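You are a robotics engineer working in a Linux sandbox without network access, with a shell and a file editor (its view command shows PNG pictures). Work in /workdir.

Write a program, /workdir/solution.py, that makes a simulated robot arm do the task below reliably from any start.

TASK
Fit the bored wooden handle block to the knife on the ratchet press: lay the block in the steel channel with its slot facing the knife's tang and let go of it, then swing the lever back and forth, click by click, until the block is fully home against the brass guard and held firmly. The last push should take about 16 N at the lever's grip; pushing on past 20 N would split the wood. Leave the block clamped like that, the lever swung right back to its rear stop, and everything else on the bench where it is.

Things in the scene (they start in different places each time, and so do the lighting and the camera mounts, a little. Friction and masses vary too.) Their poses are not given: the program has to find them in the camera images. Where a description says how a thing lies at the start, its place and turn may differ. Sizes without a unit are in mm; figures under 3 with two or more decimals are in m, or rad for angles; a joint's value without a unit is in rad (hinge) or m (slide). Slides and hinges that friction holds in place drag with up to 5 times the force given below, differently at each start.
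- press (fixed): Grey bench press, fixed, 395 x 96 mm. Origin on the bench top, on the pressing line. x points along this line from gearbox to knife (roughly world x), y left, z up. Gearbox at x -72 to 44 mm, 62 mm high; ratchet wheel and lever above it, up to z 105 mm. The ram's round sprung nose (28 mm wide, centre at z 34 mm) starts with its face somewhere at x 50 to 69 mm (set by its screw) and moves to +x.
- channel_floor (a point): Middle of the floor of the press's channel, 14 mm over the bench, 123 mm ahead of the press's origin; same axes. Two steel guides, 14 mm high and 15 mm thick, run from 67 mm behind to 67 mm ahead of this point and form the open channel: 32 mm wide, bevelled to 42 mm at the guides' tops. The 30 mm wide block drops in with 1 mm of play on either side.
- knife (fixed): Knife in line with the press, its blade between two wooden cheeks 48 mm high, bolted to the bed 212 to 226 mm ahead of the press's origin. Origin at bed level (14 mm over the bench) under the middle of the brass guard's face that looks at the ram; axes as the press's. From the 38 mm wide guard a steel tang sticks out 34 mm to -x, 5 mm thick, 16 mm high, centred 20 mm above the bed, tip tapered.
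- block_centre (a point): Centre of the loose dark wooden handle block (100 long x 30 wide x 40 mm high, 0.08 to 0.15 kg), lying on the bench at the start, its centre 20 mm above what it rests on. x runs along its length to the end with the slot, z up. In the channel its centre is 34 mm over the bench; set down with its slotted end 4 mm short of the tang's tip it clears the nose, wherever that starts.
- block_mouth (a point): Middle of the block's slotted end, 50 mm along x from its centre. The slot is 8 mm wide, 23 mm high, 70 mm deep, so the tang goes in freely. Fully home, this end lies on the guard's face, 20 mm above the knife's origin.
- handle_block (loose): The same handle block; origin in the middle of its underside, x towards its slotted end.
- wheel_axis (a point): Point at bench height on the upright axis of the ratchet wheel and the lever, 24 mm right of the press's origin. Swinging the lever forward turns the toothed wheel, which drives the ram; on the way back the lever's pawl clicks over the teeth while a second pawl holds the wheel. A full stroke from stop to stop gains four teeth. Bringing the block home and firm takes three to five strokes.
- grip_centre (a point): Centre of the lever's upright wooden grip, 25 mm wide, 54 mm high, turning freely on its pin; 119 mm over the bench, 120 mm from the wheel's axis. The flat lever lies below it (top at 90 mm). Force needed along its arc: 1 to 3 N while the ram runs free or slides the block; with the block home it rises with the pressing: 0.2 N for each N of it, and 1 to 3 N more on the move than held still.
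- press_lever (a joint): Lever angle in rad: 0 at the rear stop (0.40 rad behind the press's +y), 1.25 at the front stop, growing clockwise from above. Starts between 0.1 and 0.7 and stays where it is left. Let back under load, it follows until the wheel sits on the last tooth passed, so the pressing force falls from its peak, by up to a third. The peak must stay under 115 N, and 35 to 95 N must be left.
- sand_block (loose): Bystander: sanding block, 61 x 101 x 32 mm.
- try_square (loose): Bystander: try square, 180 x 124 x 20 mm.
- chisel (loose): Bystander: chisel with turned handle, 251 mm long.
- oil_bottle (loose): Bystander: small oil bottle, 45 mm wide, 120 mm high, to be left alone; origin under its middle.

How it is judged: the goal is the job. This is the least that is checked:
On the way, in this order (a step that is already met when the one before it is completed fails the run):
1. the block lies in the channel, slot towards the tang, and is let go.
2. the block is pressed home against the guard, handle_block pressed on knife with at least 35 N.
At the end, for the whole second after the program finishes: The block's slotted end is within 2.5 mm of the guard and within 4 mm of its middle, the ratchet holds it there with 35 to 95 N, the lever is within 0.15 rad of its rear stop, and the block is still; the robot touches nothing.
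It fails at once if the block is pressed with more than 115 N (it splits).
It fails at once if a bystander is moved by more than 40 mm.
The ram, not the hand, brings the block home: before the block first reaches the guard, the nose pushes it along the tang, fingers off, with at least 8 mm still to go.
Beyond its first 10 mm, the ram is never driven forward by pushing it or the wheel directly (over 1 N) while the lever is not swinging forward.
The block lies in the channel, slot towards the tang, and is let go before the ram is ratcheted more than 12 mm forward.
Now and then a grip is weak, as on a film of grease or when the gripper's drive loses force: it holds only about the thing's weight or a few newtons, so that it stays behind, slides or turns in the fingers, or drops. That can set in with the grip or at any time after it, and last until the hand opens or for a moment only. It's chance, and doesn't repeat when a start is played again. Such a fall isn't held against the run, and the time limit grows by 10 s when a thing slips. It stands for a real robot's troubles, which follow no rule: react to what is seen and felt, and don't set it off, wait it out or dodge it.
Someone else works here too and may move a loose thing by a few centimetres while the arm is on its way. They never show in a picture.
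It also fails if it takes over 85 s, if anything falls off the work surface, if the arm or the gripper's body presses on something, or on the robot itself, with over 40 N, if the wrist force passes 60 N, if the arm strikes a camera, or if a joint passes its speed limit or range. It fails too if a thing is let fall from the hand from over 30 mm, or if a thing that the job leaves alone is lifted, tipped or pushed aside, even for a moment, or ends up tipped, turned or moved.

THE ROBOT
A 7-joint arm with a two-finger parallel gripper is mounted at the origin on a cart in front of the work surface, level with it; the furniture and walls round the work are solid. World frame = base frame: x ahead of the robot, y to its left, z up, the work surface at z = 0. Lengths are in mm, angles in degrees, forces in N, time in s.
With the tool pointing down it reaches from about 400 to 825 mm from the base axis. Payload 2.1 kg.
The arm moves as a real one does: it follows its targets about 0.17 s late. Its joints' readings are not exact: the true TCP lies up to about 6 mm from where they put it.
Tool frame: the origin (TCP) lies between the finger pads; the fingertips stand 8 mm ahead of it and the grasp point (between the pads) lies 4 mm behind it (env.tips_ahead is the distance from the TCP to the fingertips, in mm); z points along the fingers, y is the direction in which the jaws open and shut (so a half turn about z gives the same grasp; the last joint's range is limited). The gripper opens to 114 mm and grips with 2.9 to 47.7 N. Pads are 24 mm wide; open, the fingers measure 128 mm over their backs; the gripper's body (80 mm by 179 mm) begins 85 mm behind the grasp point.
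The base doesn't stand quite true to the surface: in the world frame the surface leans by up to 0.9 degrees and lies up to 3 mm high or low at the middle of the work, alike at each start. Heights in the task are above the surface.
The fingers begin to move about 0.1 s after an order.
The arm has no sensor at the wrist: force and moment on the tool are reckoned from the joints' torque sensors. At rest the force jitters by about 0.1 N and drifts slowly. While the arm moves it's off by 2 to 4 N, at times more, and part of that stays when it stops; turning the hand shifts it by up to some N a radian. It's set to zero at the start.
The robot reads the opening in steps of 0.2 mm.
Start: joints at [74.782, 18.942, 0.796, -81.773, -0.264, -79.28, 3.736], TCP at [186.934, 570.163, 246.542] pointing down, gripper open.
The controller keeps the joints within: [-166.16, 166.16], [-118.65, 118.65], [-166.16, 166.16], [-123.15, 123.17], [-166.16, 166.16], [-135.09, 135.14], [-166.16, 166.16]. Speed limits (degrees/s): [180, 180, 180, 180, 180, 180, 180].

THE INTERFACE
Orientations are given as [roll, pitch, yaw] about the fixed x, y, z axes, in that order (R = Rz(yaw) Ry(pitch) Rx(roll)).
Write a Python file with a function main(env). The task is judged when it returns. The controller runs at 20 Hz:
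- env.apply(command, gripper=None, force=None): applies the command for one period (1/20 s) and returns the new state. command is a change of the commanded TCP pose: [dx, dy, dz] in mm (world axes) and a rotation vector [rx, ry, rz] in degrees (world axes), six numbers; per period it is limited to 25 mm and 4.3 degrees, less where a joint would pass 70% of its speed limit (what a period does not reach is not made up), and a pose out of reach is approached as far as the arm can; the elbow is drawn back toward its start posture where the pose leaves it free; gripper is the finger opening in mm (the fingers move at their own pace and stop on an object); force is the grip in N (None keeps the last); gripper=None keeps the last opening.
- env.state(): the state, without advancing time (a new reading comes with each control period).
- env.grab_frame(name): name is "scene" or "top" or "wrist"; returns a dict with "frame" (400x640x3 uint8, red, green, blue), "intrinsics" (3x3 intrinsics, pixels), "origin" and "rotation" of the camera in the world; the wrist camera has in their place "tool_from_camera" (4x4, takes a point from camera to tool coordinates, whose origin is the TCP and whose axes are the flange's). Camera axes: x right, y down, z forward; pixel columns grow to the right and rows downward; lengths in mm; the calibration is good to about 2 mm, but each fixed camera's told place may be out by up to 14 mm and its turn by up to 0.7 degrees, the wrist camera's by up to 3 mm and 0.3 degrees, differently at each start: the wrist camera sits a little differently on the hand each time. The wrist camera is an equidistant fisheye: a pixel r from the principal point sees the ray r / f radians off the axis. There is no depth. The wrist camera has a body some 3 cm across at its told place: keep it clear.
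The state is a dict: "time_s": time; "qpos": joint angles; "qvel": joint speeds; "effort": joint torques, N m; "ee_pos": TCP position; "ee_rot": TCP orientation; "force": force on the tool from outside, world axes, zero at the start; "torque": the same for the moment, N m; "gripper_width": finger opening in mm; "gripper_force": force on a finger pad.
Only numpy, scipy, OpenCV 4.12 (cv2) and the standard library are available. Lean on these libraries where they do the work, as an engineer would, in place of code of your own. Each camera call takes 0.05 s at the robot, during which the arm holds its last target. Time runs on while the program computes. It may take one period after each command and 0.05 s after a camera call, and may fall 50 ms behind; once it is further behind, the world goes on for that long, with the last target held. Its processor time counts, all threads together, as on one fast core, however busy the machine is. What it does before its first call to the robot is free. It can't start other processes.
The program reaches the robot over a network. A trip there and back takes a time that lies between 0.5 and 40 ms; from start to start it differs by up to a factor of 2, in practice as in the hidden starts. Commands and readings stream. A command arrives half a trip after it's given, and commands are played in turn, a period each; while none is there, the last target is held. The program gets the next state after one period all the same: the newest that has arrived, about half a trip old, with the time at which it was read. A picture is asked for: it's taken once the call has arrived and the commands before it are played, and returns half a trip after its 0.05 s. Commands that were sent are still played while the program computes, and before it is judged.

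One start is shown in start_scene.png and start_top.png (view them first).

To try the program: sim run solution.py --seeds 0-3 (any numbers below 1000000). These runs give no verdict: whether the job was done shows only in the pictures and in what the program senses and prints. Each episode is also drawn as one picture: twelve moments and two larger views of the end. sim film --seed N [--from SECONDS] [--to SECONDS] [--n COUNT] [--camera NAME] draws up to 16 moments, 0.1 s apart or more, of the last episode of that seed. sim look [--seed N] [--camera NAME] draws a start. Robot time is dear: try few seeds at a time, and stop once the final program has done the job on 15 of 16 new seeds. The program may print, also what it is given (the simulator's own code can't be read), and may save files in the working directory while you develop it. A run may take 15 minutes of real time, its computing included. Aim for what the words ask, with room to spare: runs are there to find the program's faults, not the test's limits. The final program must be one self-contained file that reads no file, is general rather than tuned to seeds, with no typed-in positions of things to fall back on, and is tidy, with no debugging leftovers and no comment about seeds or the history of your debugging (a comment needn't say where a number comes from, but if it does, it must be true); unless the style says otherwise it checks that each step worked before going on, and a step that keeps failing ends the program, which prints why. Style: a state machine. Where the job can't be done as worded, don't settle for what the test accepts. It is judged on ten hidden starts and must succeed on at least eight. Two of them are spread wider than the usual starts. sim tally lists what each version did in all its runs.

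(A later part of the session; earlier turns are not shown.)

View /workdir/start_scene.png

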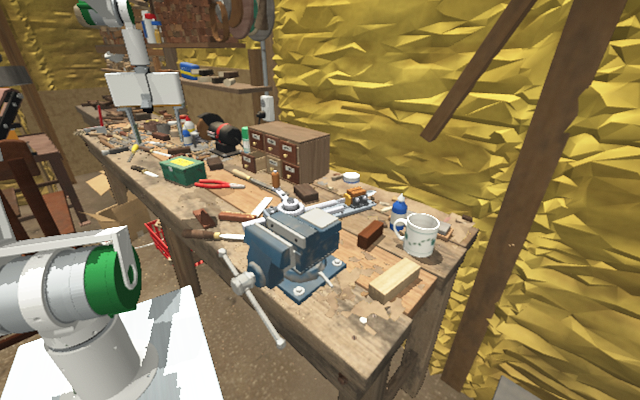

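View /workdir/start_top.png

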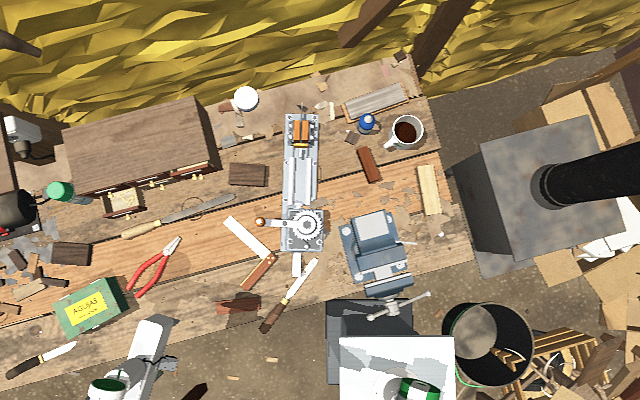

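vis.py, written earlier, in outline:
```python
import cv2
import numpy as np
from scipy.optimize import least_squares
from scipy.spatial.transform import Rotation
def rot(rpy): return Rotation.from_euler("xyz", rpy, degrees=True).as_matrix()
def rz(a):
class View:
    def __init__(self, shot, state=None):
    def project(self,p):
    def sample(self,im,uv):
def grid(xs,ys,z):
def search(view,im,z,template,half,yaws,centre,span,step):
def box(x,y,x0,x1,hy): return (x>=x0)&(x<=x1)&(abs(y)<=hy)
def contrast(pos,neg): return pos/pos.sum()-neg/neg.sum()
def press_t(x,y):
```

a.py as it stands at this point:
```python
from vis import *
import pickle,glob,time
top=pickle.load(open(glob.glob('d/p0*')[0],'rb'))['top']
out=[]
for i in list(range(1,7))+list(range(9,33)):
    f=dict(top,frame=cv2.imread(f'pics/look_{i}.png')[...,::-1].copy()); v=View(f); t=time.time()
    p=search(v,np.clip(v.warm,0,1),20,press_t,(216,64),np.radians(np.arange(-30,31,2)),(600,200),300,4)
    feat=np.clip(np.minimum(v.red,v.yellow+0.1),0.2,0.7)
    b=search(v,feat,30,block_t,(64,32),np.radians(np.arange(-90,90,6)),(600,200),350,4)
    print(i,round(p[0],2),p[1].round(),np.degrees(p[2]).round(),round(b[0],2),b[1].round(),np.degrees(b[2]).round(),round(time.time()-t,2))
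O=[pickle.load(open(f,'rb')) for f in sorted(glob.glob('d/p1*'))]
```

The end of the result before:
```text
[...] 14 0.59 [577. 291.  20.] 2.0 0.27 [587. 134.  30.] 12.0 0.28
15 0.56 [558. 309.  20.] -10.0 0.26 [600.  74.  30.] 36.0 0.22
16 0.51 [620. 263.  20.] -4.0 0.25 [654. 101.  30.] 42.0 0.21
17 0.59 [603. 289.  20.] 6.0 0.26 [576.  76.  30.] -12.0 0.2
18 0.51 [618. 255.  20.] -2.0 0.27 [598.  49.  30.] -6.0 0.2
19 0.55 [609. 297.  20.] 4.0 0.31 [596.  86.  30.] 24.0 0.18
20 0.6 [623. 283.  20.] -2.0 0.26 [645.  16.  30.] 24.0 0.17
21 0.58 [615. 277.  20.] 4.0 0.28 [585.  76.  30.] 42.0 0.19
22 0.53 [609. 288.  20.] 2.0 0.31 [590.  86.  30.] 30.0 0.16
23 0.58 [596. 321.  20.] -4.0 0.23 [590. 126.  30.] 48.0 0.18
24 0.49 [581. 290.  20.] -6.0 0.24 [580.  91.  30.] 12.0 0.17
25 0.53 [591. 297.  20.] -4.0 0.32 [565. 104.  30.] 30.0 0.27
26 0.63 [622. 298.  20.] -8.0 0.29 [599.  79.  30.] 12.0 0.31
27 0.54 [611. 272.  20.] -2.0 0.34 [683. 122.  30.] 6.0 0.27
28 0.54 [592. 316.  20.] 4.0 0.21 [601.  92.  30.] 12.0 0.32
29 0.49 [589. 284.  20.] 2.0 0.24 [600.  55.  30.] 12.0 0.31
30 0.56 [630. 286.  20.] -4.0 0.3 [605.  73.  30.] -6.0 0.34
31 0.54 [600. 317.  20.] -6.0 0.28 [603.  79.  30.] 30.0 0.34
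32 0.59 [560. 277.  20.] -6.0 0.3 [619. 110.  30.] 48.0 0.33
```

```bash
cd /workdir; cat vis.py > p2.py; cat >> p2.py <<'E'
import pickle,time
Ro=Rotation
def main(env):
    np.set_printoptions(precision=2,suppress=True)
    s=env.state(); o={'top':env.grab_frame('top'),'scene':env.grab_frame('scene'),'views':[],'log':[]}
    P=s['ee_pos'].copy()+[3.7,-2,0]; R=Ro.from_euler('xyz',s['ee_rot'],degrees=True)
    v=View(o['top'])
    p=search(v,np.clip(v.warm,0,1),20,press_t,(216,64),np.radians(np.arange(-30,31,2)),(600,200),300,4)
    feat=lambda v:np.clip(np.minimum(v.red,v.yellow+0.1),0.2,0.7)
    b=search(v,feat(v),30,block_t,(64,32),np.radians(np.arange(-90,90,6)),(600,200),350,4)
    def go(p,yaw,v=250,pitch=0,g=None):
        nonlocal P,R
        R1=Ro.from_euler('xyz',[180,pitch,yaw],degrees=True); d=np.array(p)-P; w=(R1*R.inv()).as_rotvec(degrees=True)
        n=int(max(np.linalg.norm(d)/v,np.linalg.norm(w)/50,0.4)*20*1.5)
        u=np.diff((1-np.cos(np.linspace(0,np.pi,n+1)))/2)
        for k in u: o['log'].append(env.apply(np.r_[d*k,w*k],gripper=g))
        for k in range(10): s=env.apply(np.zeros(6)); o['log'].append(s)
        P=np.array(p,float);R=R1
        print(round(s['time_s'],2),s['ee_pos']-P,s['force'])
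        o['views'].append((env.grab_frame('wrist'),env.state()))
        return View(*o['views'][-1])
    o['p']=p
    go([*(p[1]+rz(p[2])@[-20,0,0])[:2],230],np.degrees(p[2]),350)
    go([*(p[1]+rz(p[2])@[5,0,0])[:2],130],np.degrees(p[2]))
    go([*(p[1]+rz(p[2])@[5,0,0])[:2],200],np.degrees(p[2]))
    v=go([*b[1][:2],180],np.degrees(b[2]))
    b=search(v,feat(v),30,block_t,(64,32),np.radians(np.arange(-90,90,3)),b[1][:2],60,2); o['b']=b
    at=lambda x,y,z:[*(b[1]+rz(b[2])@[x,y,0])[:2],z]
    yaw=np.degrees(b[2])
    go(at(60,0,160),yaw)
    go(at(30,0,160),yaw,pitch=25)
    go(at(0,0,230),yaw)
    go(at(-150,-60,230),yaw+90)
    pickle.dump(o,open('d/p2_%d.pkl'%(time.time()*1000),'wb'))
E
sim run p2.py --seeds 1-3
cat > a.py <<'E'
from vis import *
import pickle,glob
rows=[]
for f in sorted(glob.glob('d/p2*')):
    o=pickle.load(open(f,'rb')); r=[]; b=o['b']
    for k,sg in ((3,1),(4,1),(5,1),(7,-1),(-1,-1)):
        fr,s=o['views'][k] if k>=0 else (o['scene'],None); v=View(fr,s)
        x,y=v.project(b[1]+rz(b[2])@[45*sg,0,-10]).astype(int)
        im=cv2.getRectSubPix(fr['frame'],(80,80),(float(x),float(y)))[...,::-1]
        r.append(cv2.resize((255*(np.clip(im/160,0,1))**0.6).astype('u1'),None,fx=4.5,fy=4.5,interpolation=cv2.INTER_CUBIC))
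    rows.append(np.hstack(r))
cv2.imwrite('m.png',np.vstack(rows))
E
python3 a.py
```

View /workdir/m.png

```text
seed 1: ran (15.35 s, 0.17 s of it while the program computed)
  peaks (forces smoothed over 0.04 s; joint_speed as a share of its limit): {'wrist_N': 1.23, 'joint_speed': 0.33}
  printed:
    2.67 [ 0.23  0.68 -1.01] [-7.27  0.71 -0.44]
    3.84 [ 0.24 -0.34  0.44] [-6.34  1.41 -0.69]
    5.01 [ 0.02 -0.26 -0.  ] [-6.32  0.22 -0.28]
    6.83 [-0.    0.11  0.43] [-4.18  0.54  0.67]
    8.07 [ 0.01 -0.17  0.58] [-5.31 -0.71  1.1 ]
    9.38 [ 0.19 -0.23  0.55] [-2.82  0.59  1.08]
    10.71 [-0.09 -0.21 -0.33] [-4.26  0.29 -0.21]
    13.97 [-0.5  -0.52  0.63] [ 3.08  4.29 -0.59]
seed 2: ran (15.27 s, 0.19 s of it while the program computed)
  peaks (forces smoothed over 0.04 s; joint_speed as a share of its limit): {'wrist_N': 1.16, 'joint_speed': 0.37}; upsets: ['handle_block was moved 19 mm at 6.0 s']
  printed:
    2.89 [ 0.29  0.71 -1.18] [-2.81 -1.66 -0.37]
    4.07 [ 0.25 -0.38  0.45] [-1.52 -1.93  1.39]
    5.24 [ 0.02 -0.25 -0.02] [-2.3  -1.67 -0.79]
    6.77 [-0.19  0.08  0.6 ] [-1.23 -1.04 -0.23]
    8.03 [ 0.34 -1.04  0.5 ] [-1.51 -1.93 -0.19]
    9.32 [ 0.22 -0.22  0.5 ] [-0.68 -1.57 -0.69]
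    10.6 [-0.14  1.13 -0.32] [-1.23 -2.15 -0.49]
    13.88 [-0.42 -0.76  0.59] [ 0.96  1.81 -0.65]
seed 3: ran (15.46 s, 0.21 s of it while the program computed)
  peaks (forces smoothed over 0.04 s; joint_speed as a share of its limit): {'wrist_N': 1.19, 'joint_speed': 0.4}; upsets: ['handle_block was moved 25 mm at 2.3 s']
  printed:
    2.83 [ 0.31  0.67 -0.98] [-0.62 -3.21 -1.42]
    4.01 [ 0.21 -0.31  0.43] [ 0.17 -1.8  -0.6 ]
    5.18 [-0.   -0.26 -0.02] [ 0.22 -2.11 -2.89]
    6.97 [0.23 0.19 1.86] [-0.38 -0.41 -0.38]
    8.23 [ 0.16 -0.19  0.48] [-0.06 -2.04 -1.15]
    9.51 [0.14 0.41 0.37] [-0.03 -1.13 -2.16]
    10.79 [-0.24 -0.15 -0.26] [ 0.43 -1.23 -1.61]
    14.07 [-0.46 -0.79  0.63] [-2.1   1.17 -0.98]
seed 1 drawn, picture: /workdir/pics/film_6_1.png
seed 2 drawn, picture: /workdir/pics/film_6_2.png
seed 3 drawn, picture: /workdir/pics/film_6_3.png
3 run
```

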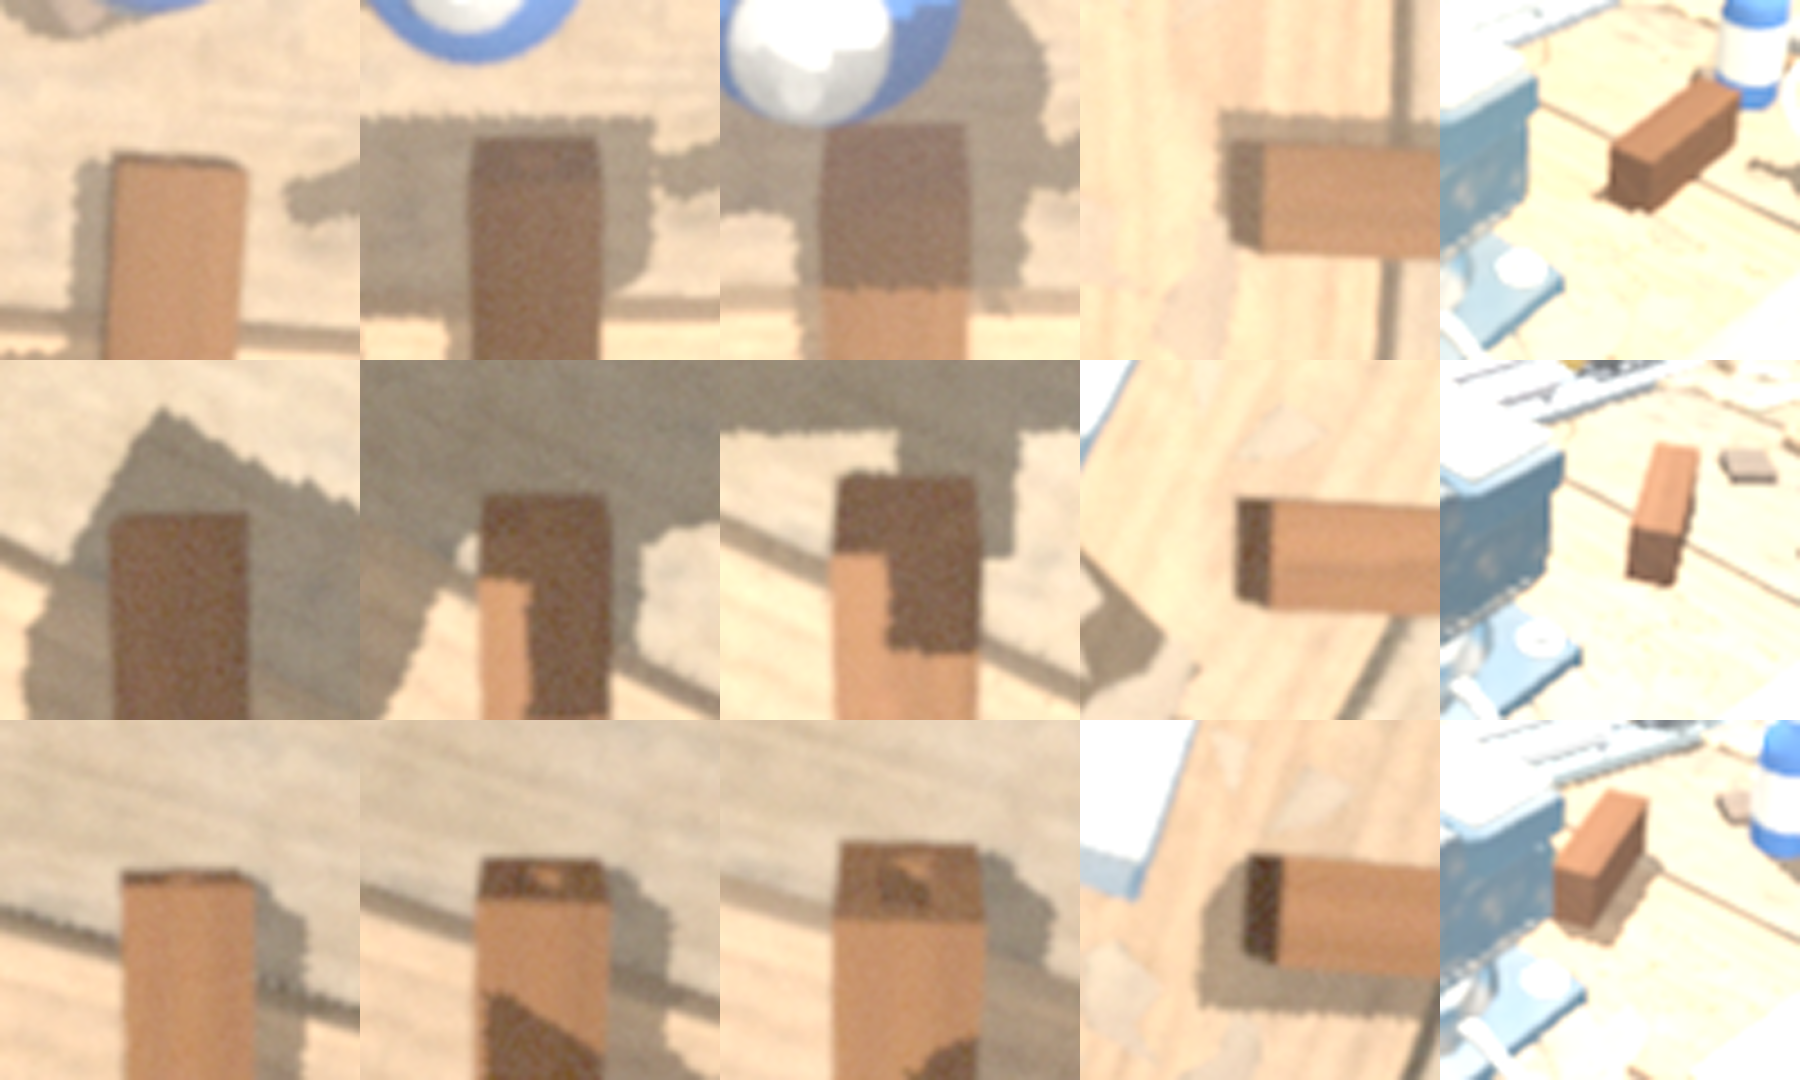

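```bash
cd /workdir; cat > a.py <<'E'
from vis import *
import pickle,glob
rows=[]
for f in sorted(glob.glob('d/p2*')):
    o=pickle.load(open(f,'rb')); r=[]; b=o['b']
    for k,sg in ((4,1),(5,1),(7,-1),(-1,-1)):
        fr,s=o['views'][k] if k>=0 else (o['scene'],None); v=View(fr,s)
        x,y=v.project(b[1]+rz(b[2])@[50*sg,0,-10])
        n=50 if k>0 else 30
        im=cv2.GaussianBlur(cv2.getRectSubPix(fr['frame'],(n,n),(float(x),float(y))).astype('f4').sum(2),(0,0),0.8)
        lo=np.percentile(im,2)
        r.append(cv2.resize(np.clip((im-lo*0.9)/(lo*0.6)*255,0,255).astype('u1'),(400,400),interpolation=cv2.INTER_CUBIC))
    rows.append(np.hstack(r))
cv2.imwrite('m.png',np.vstack(rows))
E
python3 a.py; n=$(ls pics/look* | wc -l); for s in $(seq 6 45); do sim look --seed $s --camera scene ; done | awk '{print $2}' > l.txt; python3 -c "
import cv2,numpy as np
ims=[cv2.resize(cv2.imread(f.strip())[205:285,335:415],None,fx=3,fy=3,interpolation=cv2.INTER_CUBIC) for f in open('l.txt')]
ims=[(255*np.clip(i/170,0,1)**0.8).astype('u1') for i in ims]
cv2.imwrite('m2.png',np.vstack([np.hstack(ims[i:i+8]) for i in range(0,40,8)]))"
```

View /workdir/m.png

View /workdir/m2.png

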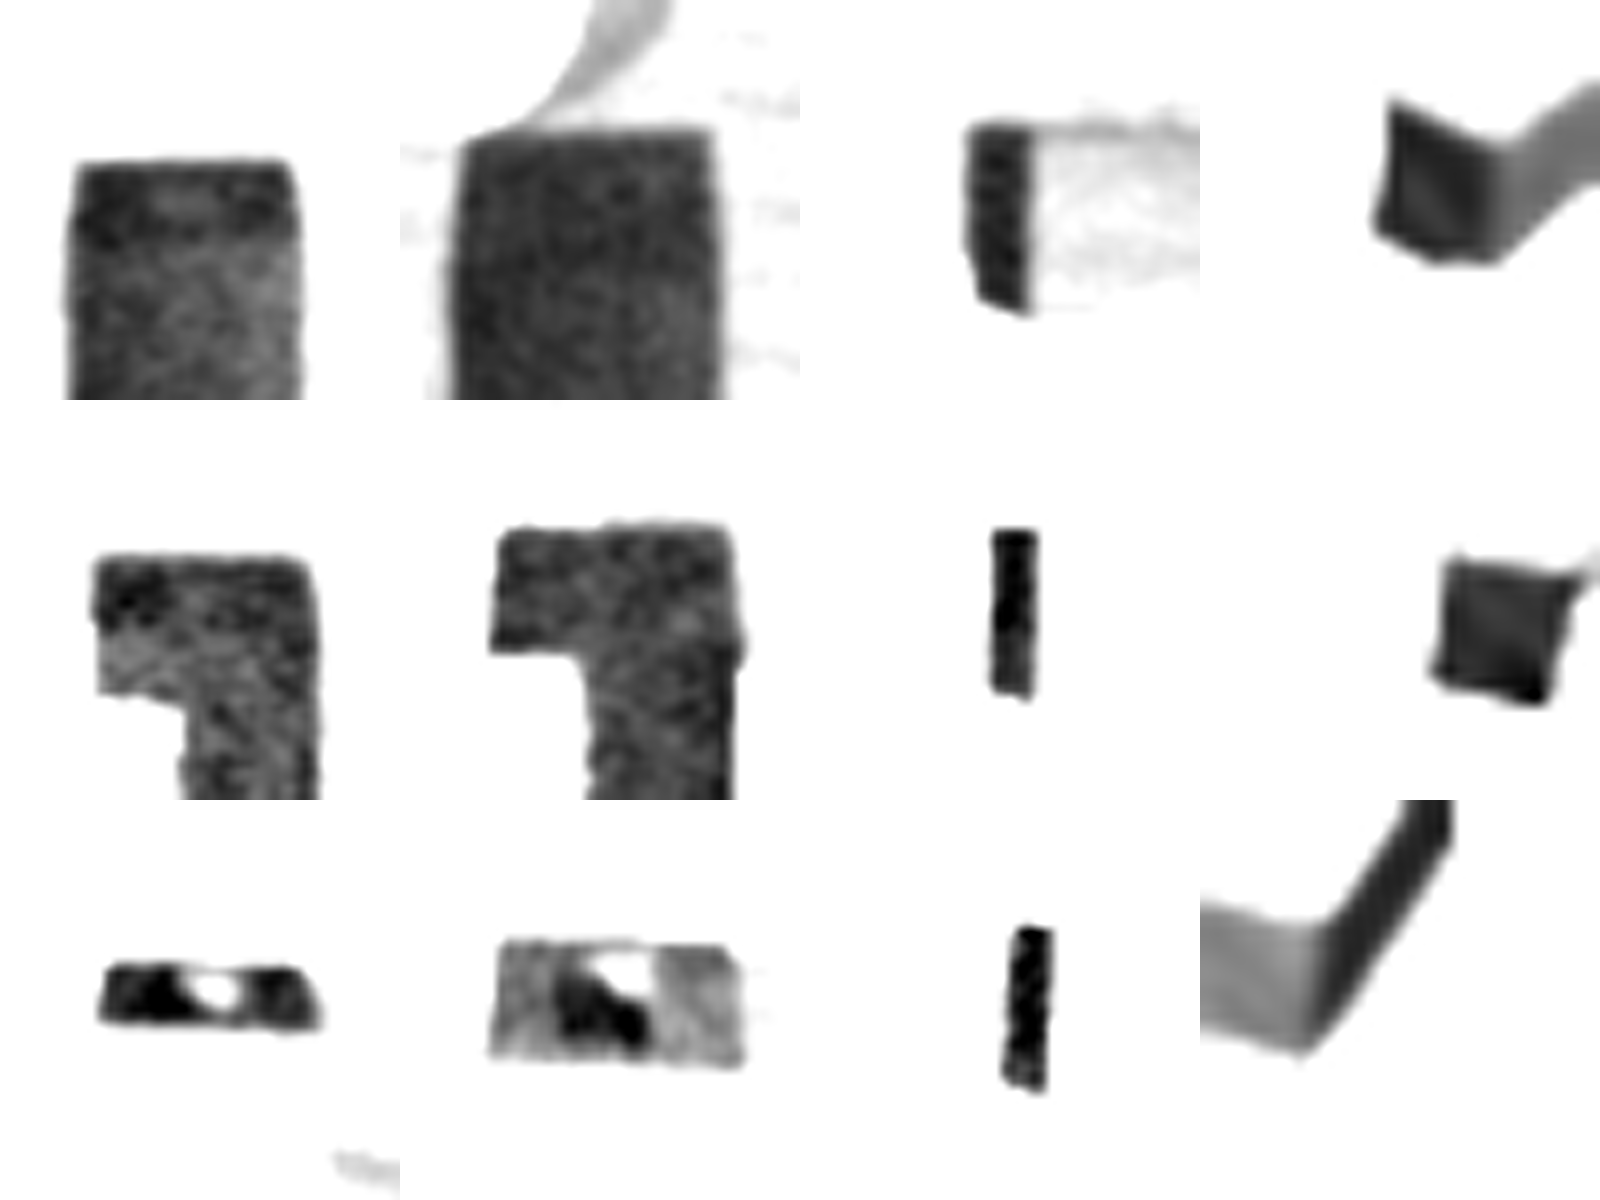

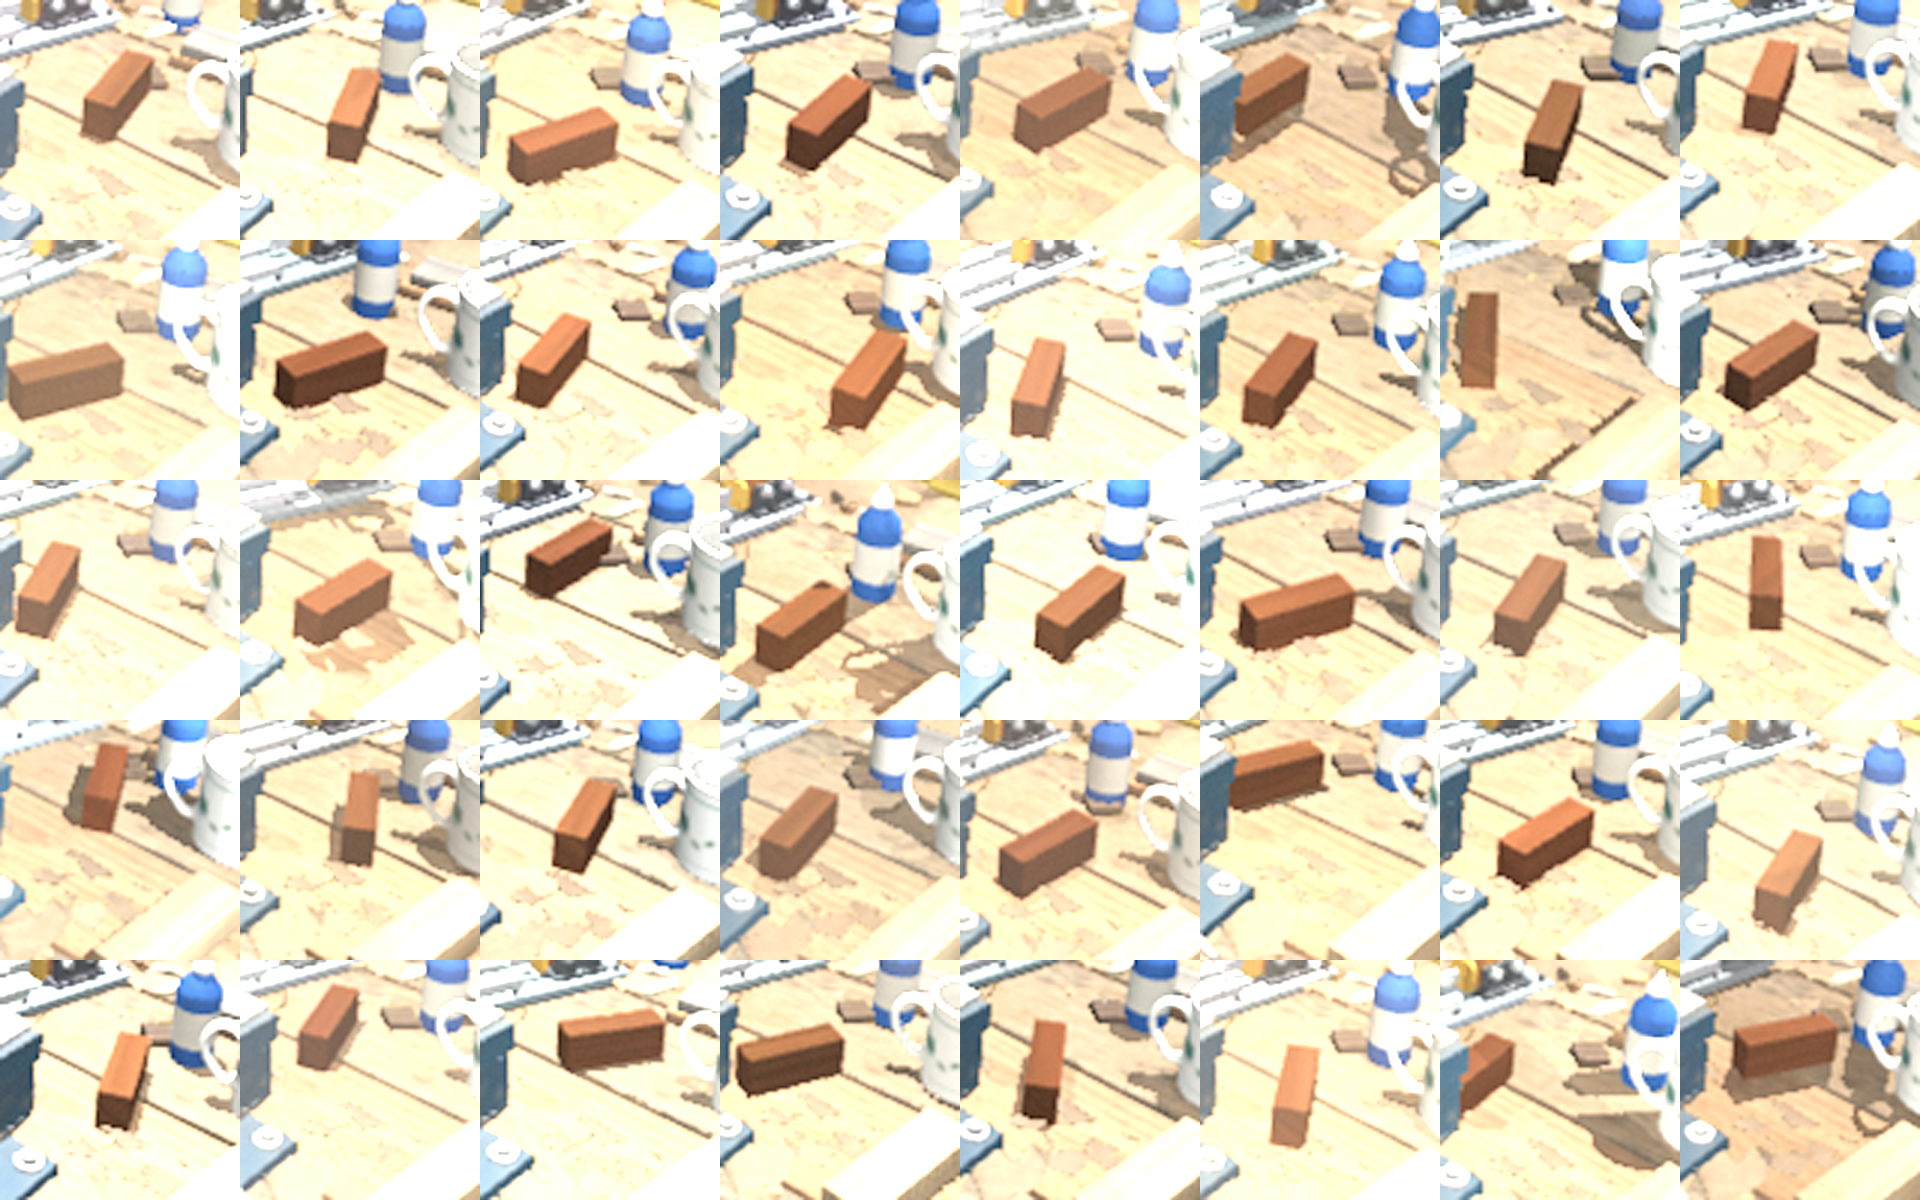

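```bash
cd /workdir; cat > a.py <<'E'
from vis import *
import pickle,glob
rows=[]
for f in sorted(glob.glob('d/p2*'))[::2]:
  o=pickle.load(open(f,'rb'))
  for k,z in ((0,14),(0,62),(1,28),(1,62)):
    v=View(*o['views'][k]); p=o['p']
    p=search(v,np.clip(v.warm,0,1),20,press_t,(216,64),p[2]+np.radians(np.arange(-3,3.1,0.5)),p[1][:2],30,2)
    g=grid(np.arange(-100,350,.5),np.arange(-100,100,.5)[::-1],z); g[...,0]-=123
    g=g@rz(p[2]).T+[*p[1][:2],0]
    im=np.ascontiguousarray(v.sample(o['views'][k][0]['frame'],v.project(g)).transpose(1,0,2)[...,::-1]); im=cv2.convertScaleAbs(im,alpha=1.4)
    for x in range(-100,350,20):
        cv2.line(im,((x+100)*2,0),((x+100)*2,400),(0,255,0),1) if x%100==0 else None
        cv2.putText(im,str(x),((x+100)*2,395),0,.35,(255,255,0)); cv2.line(im,((x+100)*2,370),((x+100)*2,385),(0,255,0),1)
    cv2.putText(im,f'view{k} z={z}',(5,15),0,.5,(255,255,255))
    rows.append(im)
cv2.imwrite('m.png',np.hstack([np.vstack(rows[:4]),np.vstack(rows[4:])]))
E
python3 a.py
```

View /workdir/m.png

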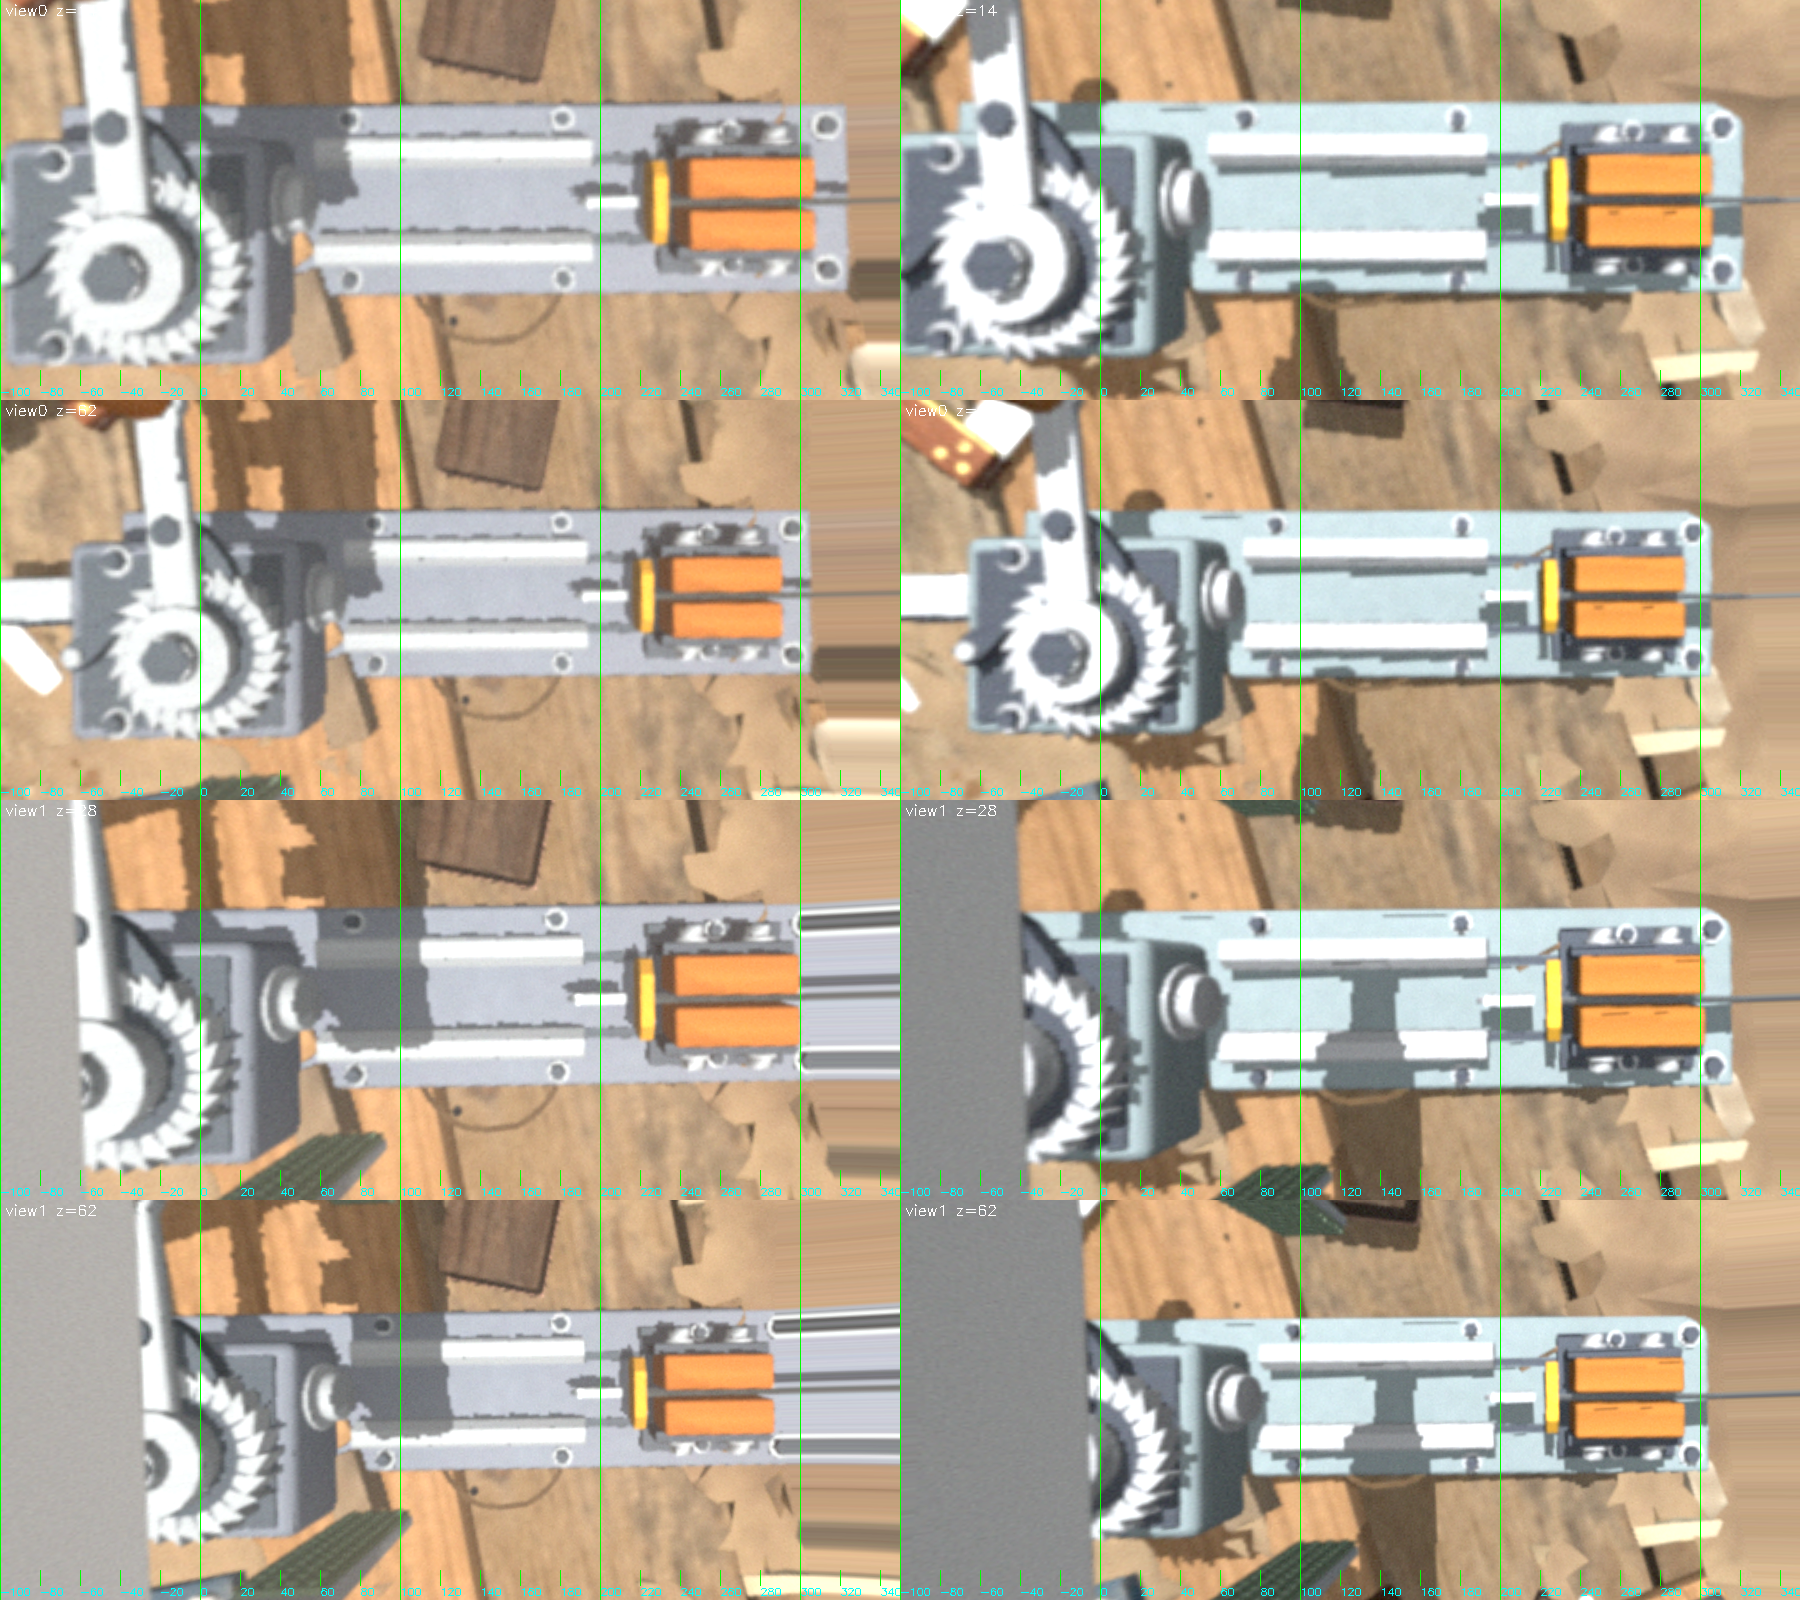

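```bash
cd /workdir; cat > a.py <<'E'
from vis import *
import pickle,glob
np.set_printoptions(precision=2,suppress=True,linewidth=170)
def seg(a,b,out,n,f): return [(np.array(a)+(np.array(b)-np.array(a))*t,out,f) for t in np.linspace(0,1,n)]
names='x y z yaw roll pitch knife | bedend c0 c1 cy cin g0 g1 gz guide0 tang'
def model(q):
    k,be,c0,c1,cy,cin,g0,g1,gz,tg=q; E=[]
    for s in (1,-1):
        E+=seg([70,48*s,14],[305,48*s,14],[0,s,0],30,0)
        E+=seg([be,8*s,14],[be,40*s,14],[1,0,0],5,0)
        E+=seg([k+20,cy*s,62],[k+62,cy*s,62],[0,s,0],8,1)
        E+=seg([k+20,cin*s,62],[k+62,cin*s,62],[0,-s,0],8,1)
        E+=seg([k+c1,6*s,62],[k+c1,15*s,62],[1,0,0],4,1)
        E+=seg([k+c0,6*s,62],[k+c0,15*s,62],[-1,0,0],4,1)
        E+=seg([k+g1,5*s,gz],[k+g1,12*s,gz],[1,0,0],4,1)
        E+=seg([k,2*s,gz],[k,12*s,gz],[-1,0,0],4,3)
        E+=seg([190,23*s,28],[190,29*s,28],[1,0,0],4,2)
        E+=seg([56,23*s,28],[56,29*s,28],[-1,0,0],4,2)
    E+=seg([k+tg,-.5,40],[k+tg,.5,40],[-1,0,0],2,2)
    return [np.array(a) for a in zip(*E)]
def world(q):
    P,N,F=model(q[6:]);R=rot(q[[4,5,3]]);return P@R.T+q[:3],N@R.T,F
rows=[]
for f in sorted(glob.glob('d/p2*')):
  o=pickle.load(open(f,'rb')); V=[View(*o['views'][k]) for k in (0,1,2)]; p=o['p']
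  p=search(V[0],np.clip(V[0].warm,0,1),20,press_t,(216,64),p[2]+np.radians(np.arange(-3,3.1,0.5)),p[1][:2],30,2)
  q=np.r_[(p[1]-rz(p[2])@[126,0,0])[:2],0,np.degrees(p[2]),0,0,218,318,14,69,19,2,0,6,56,-34]; q0=q.copy()
  for rng in (6,5,3,2.5,2.5):
    P,N,F=world(q); obs=[]
    for v in V:
      uv=v.project(P); n=v.project(P+N)-uv; n/=np.linalg.norm(n,axis=1)[:,None]
      t=np.arange(-rng,rng+.01,.1); S=uv[:,None]+n[:,None]*t[:,None]
      fe=[-(v.rgb[...,0]-v.rgb[...,2])*0-v.warm,v.rgb[...,0]-v.rgb[...,2],v.rgb.sum(2),v.rgb[...,0]-v.rgb[...,2]]
      G=np.array([v.sample(a,S-n[:,None]*.7)-v.sample(a,S+n[:,None]*.7) for a in fe])[F,np.arange(len(F))]
      j=G.argmax(1); ok=(j>0)&(j<len(t)-1)&(uv[:,1]>4)&(uv[:,1]<330)
      obs.append((S[np.arange(len(F)),j],n,ok))
    def res(q):
      P=world(q)[0]; return np.concatenate([((v.project(P)-tg)*n).sum(1)[ok]/.4 for v,(tg,n,ok) in zip(V,obs)]+[(q-q0)*.02])
    r=least_squares(res,q,loss='cauchy'); q=r.x
  print(q,np.median(abs(r.fun))*.4)
  for v,k in zip(V[:2],(0,1)):
    im=cv2.resize(o['views'][k][0]['frame'][:330,240:400,::-1],None,fx=4,fy=4,interpolation=cv2.INTER_CUBIC)
    for u in (v.project(world(q)[0])-[240,0]+.5)*4-.5: cv2.circle(im,tuple(u.round().astype(int)),1,(0,255,0),-1)
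    rows.append(im)
print(names)
cv2.imwrite('m.png',np.hstack(rows[1::2]))
E
python3 a.py
```

View /workdir/m.png

```text
[455.34 268.68  -0.22   4.32  -0.06   0.82 225.55 330.48   9.42  70.77  20.43   2.74   0.     6.48  58.71 -37.7 ] 0.16478192650591011
[443.19 271.4   -0.8    1.79   0.12   0.28 225.09 320.76  15.41  70.28  20.19   2.55  -0.     7.12  54.62 -42.17] 0.1835012423417916
[479.69 264.06   4.45  -2.03  -0.48   1.81 215.65 327.76  10.16  69.79  20.33   2.44   0.     4.86  20.81 -33.99] 0.2742420273725063
x y z yaw roll pitch knife | bedend c0 c1 cy cin g0 g1 gz guide0 tang
```

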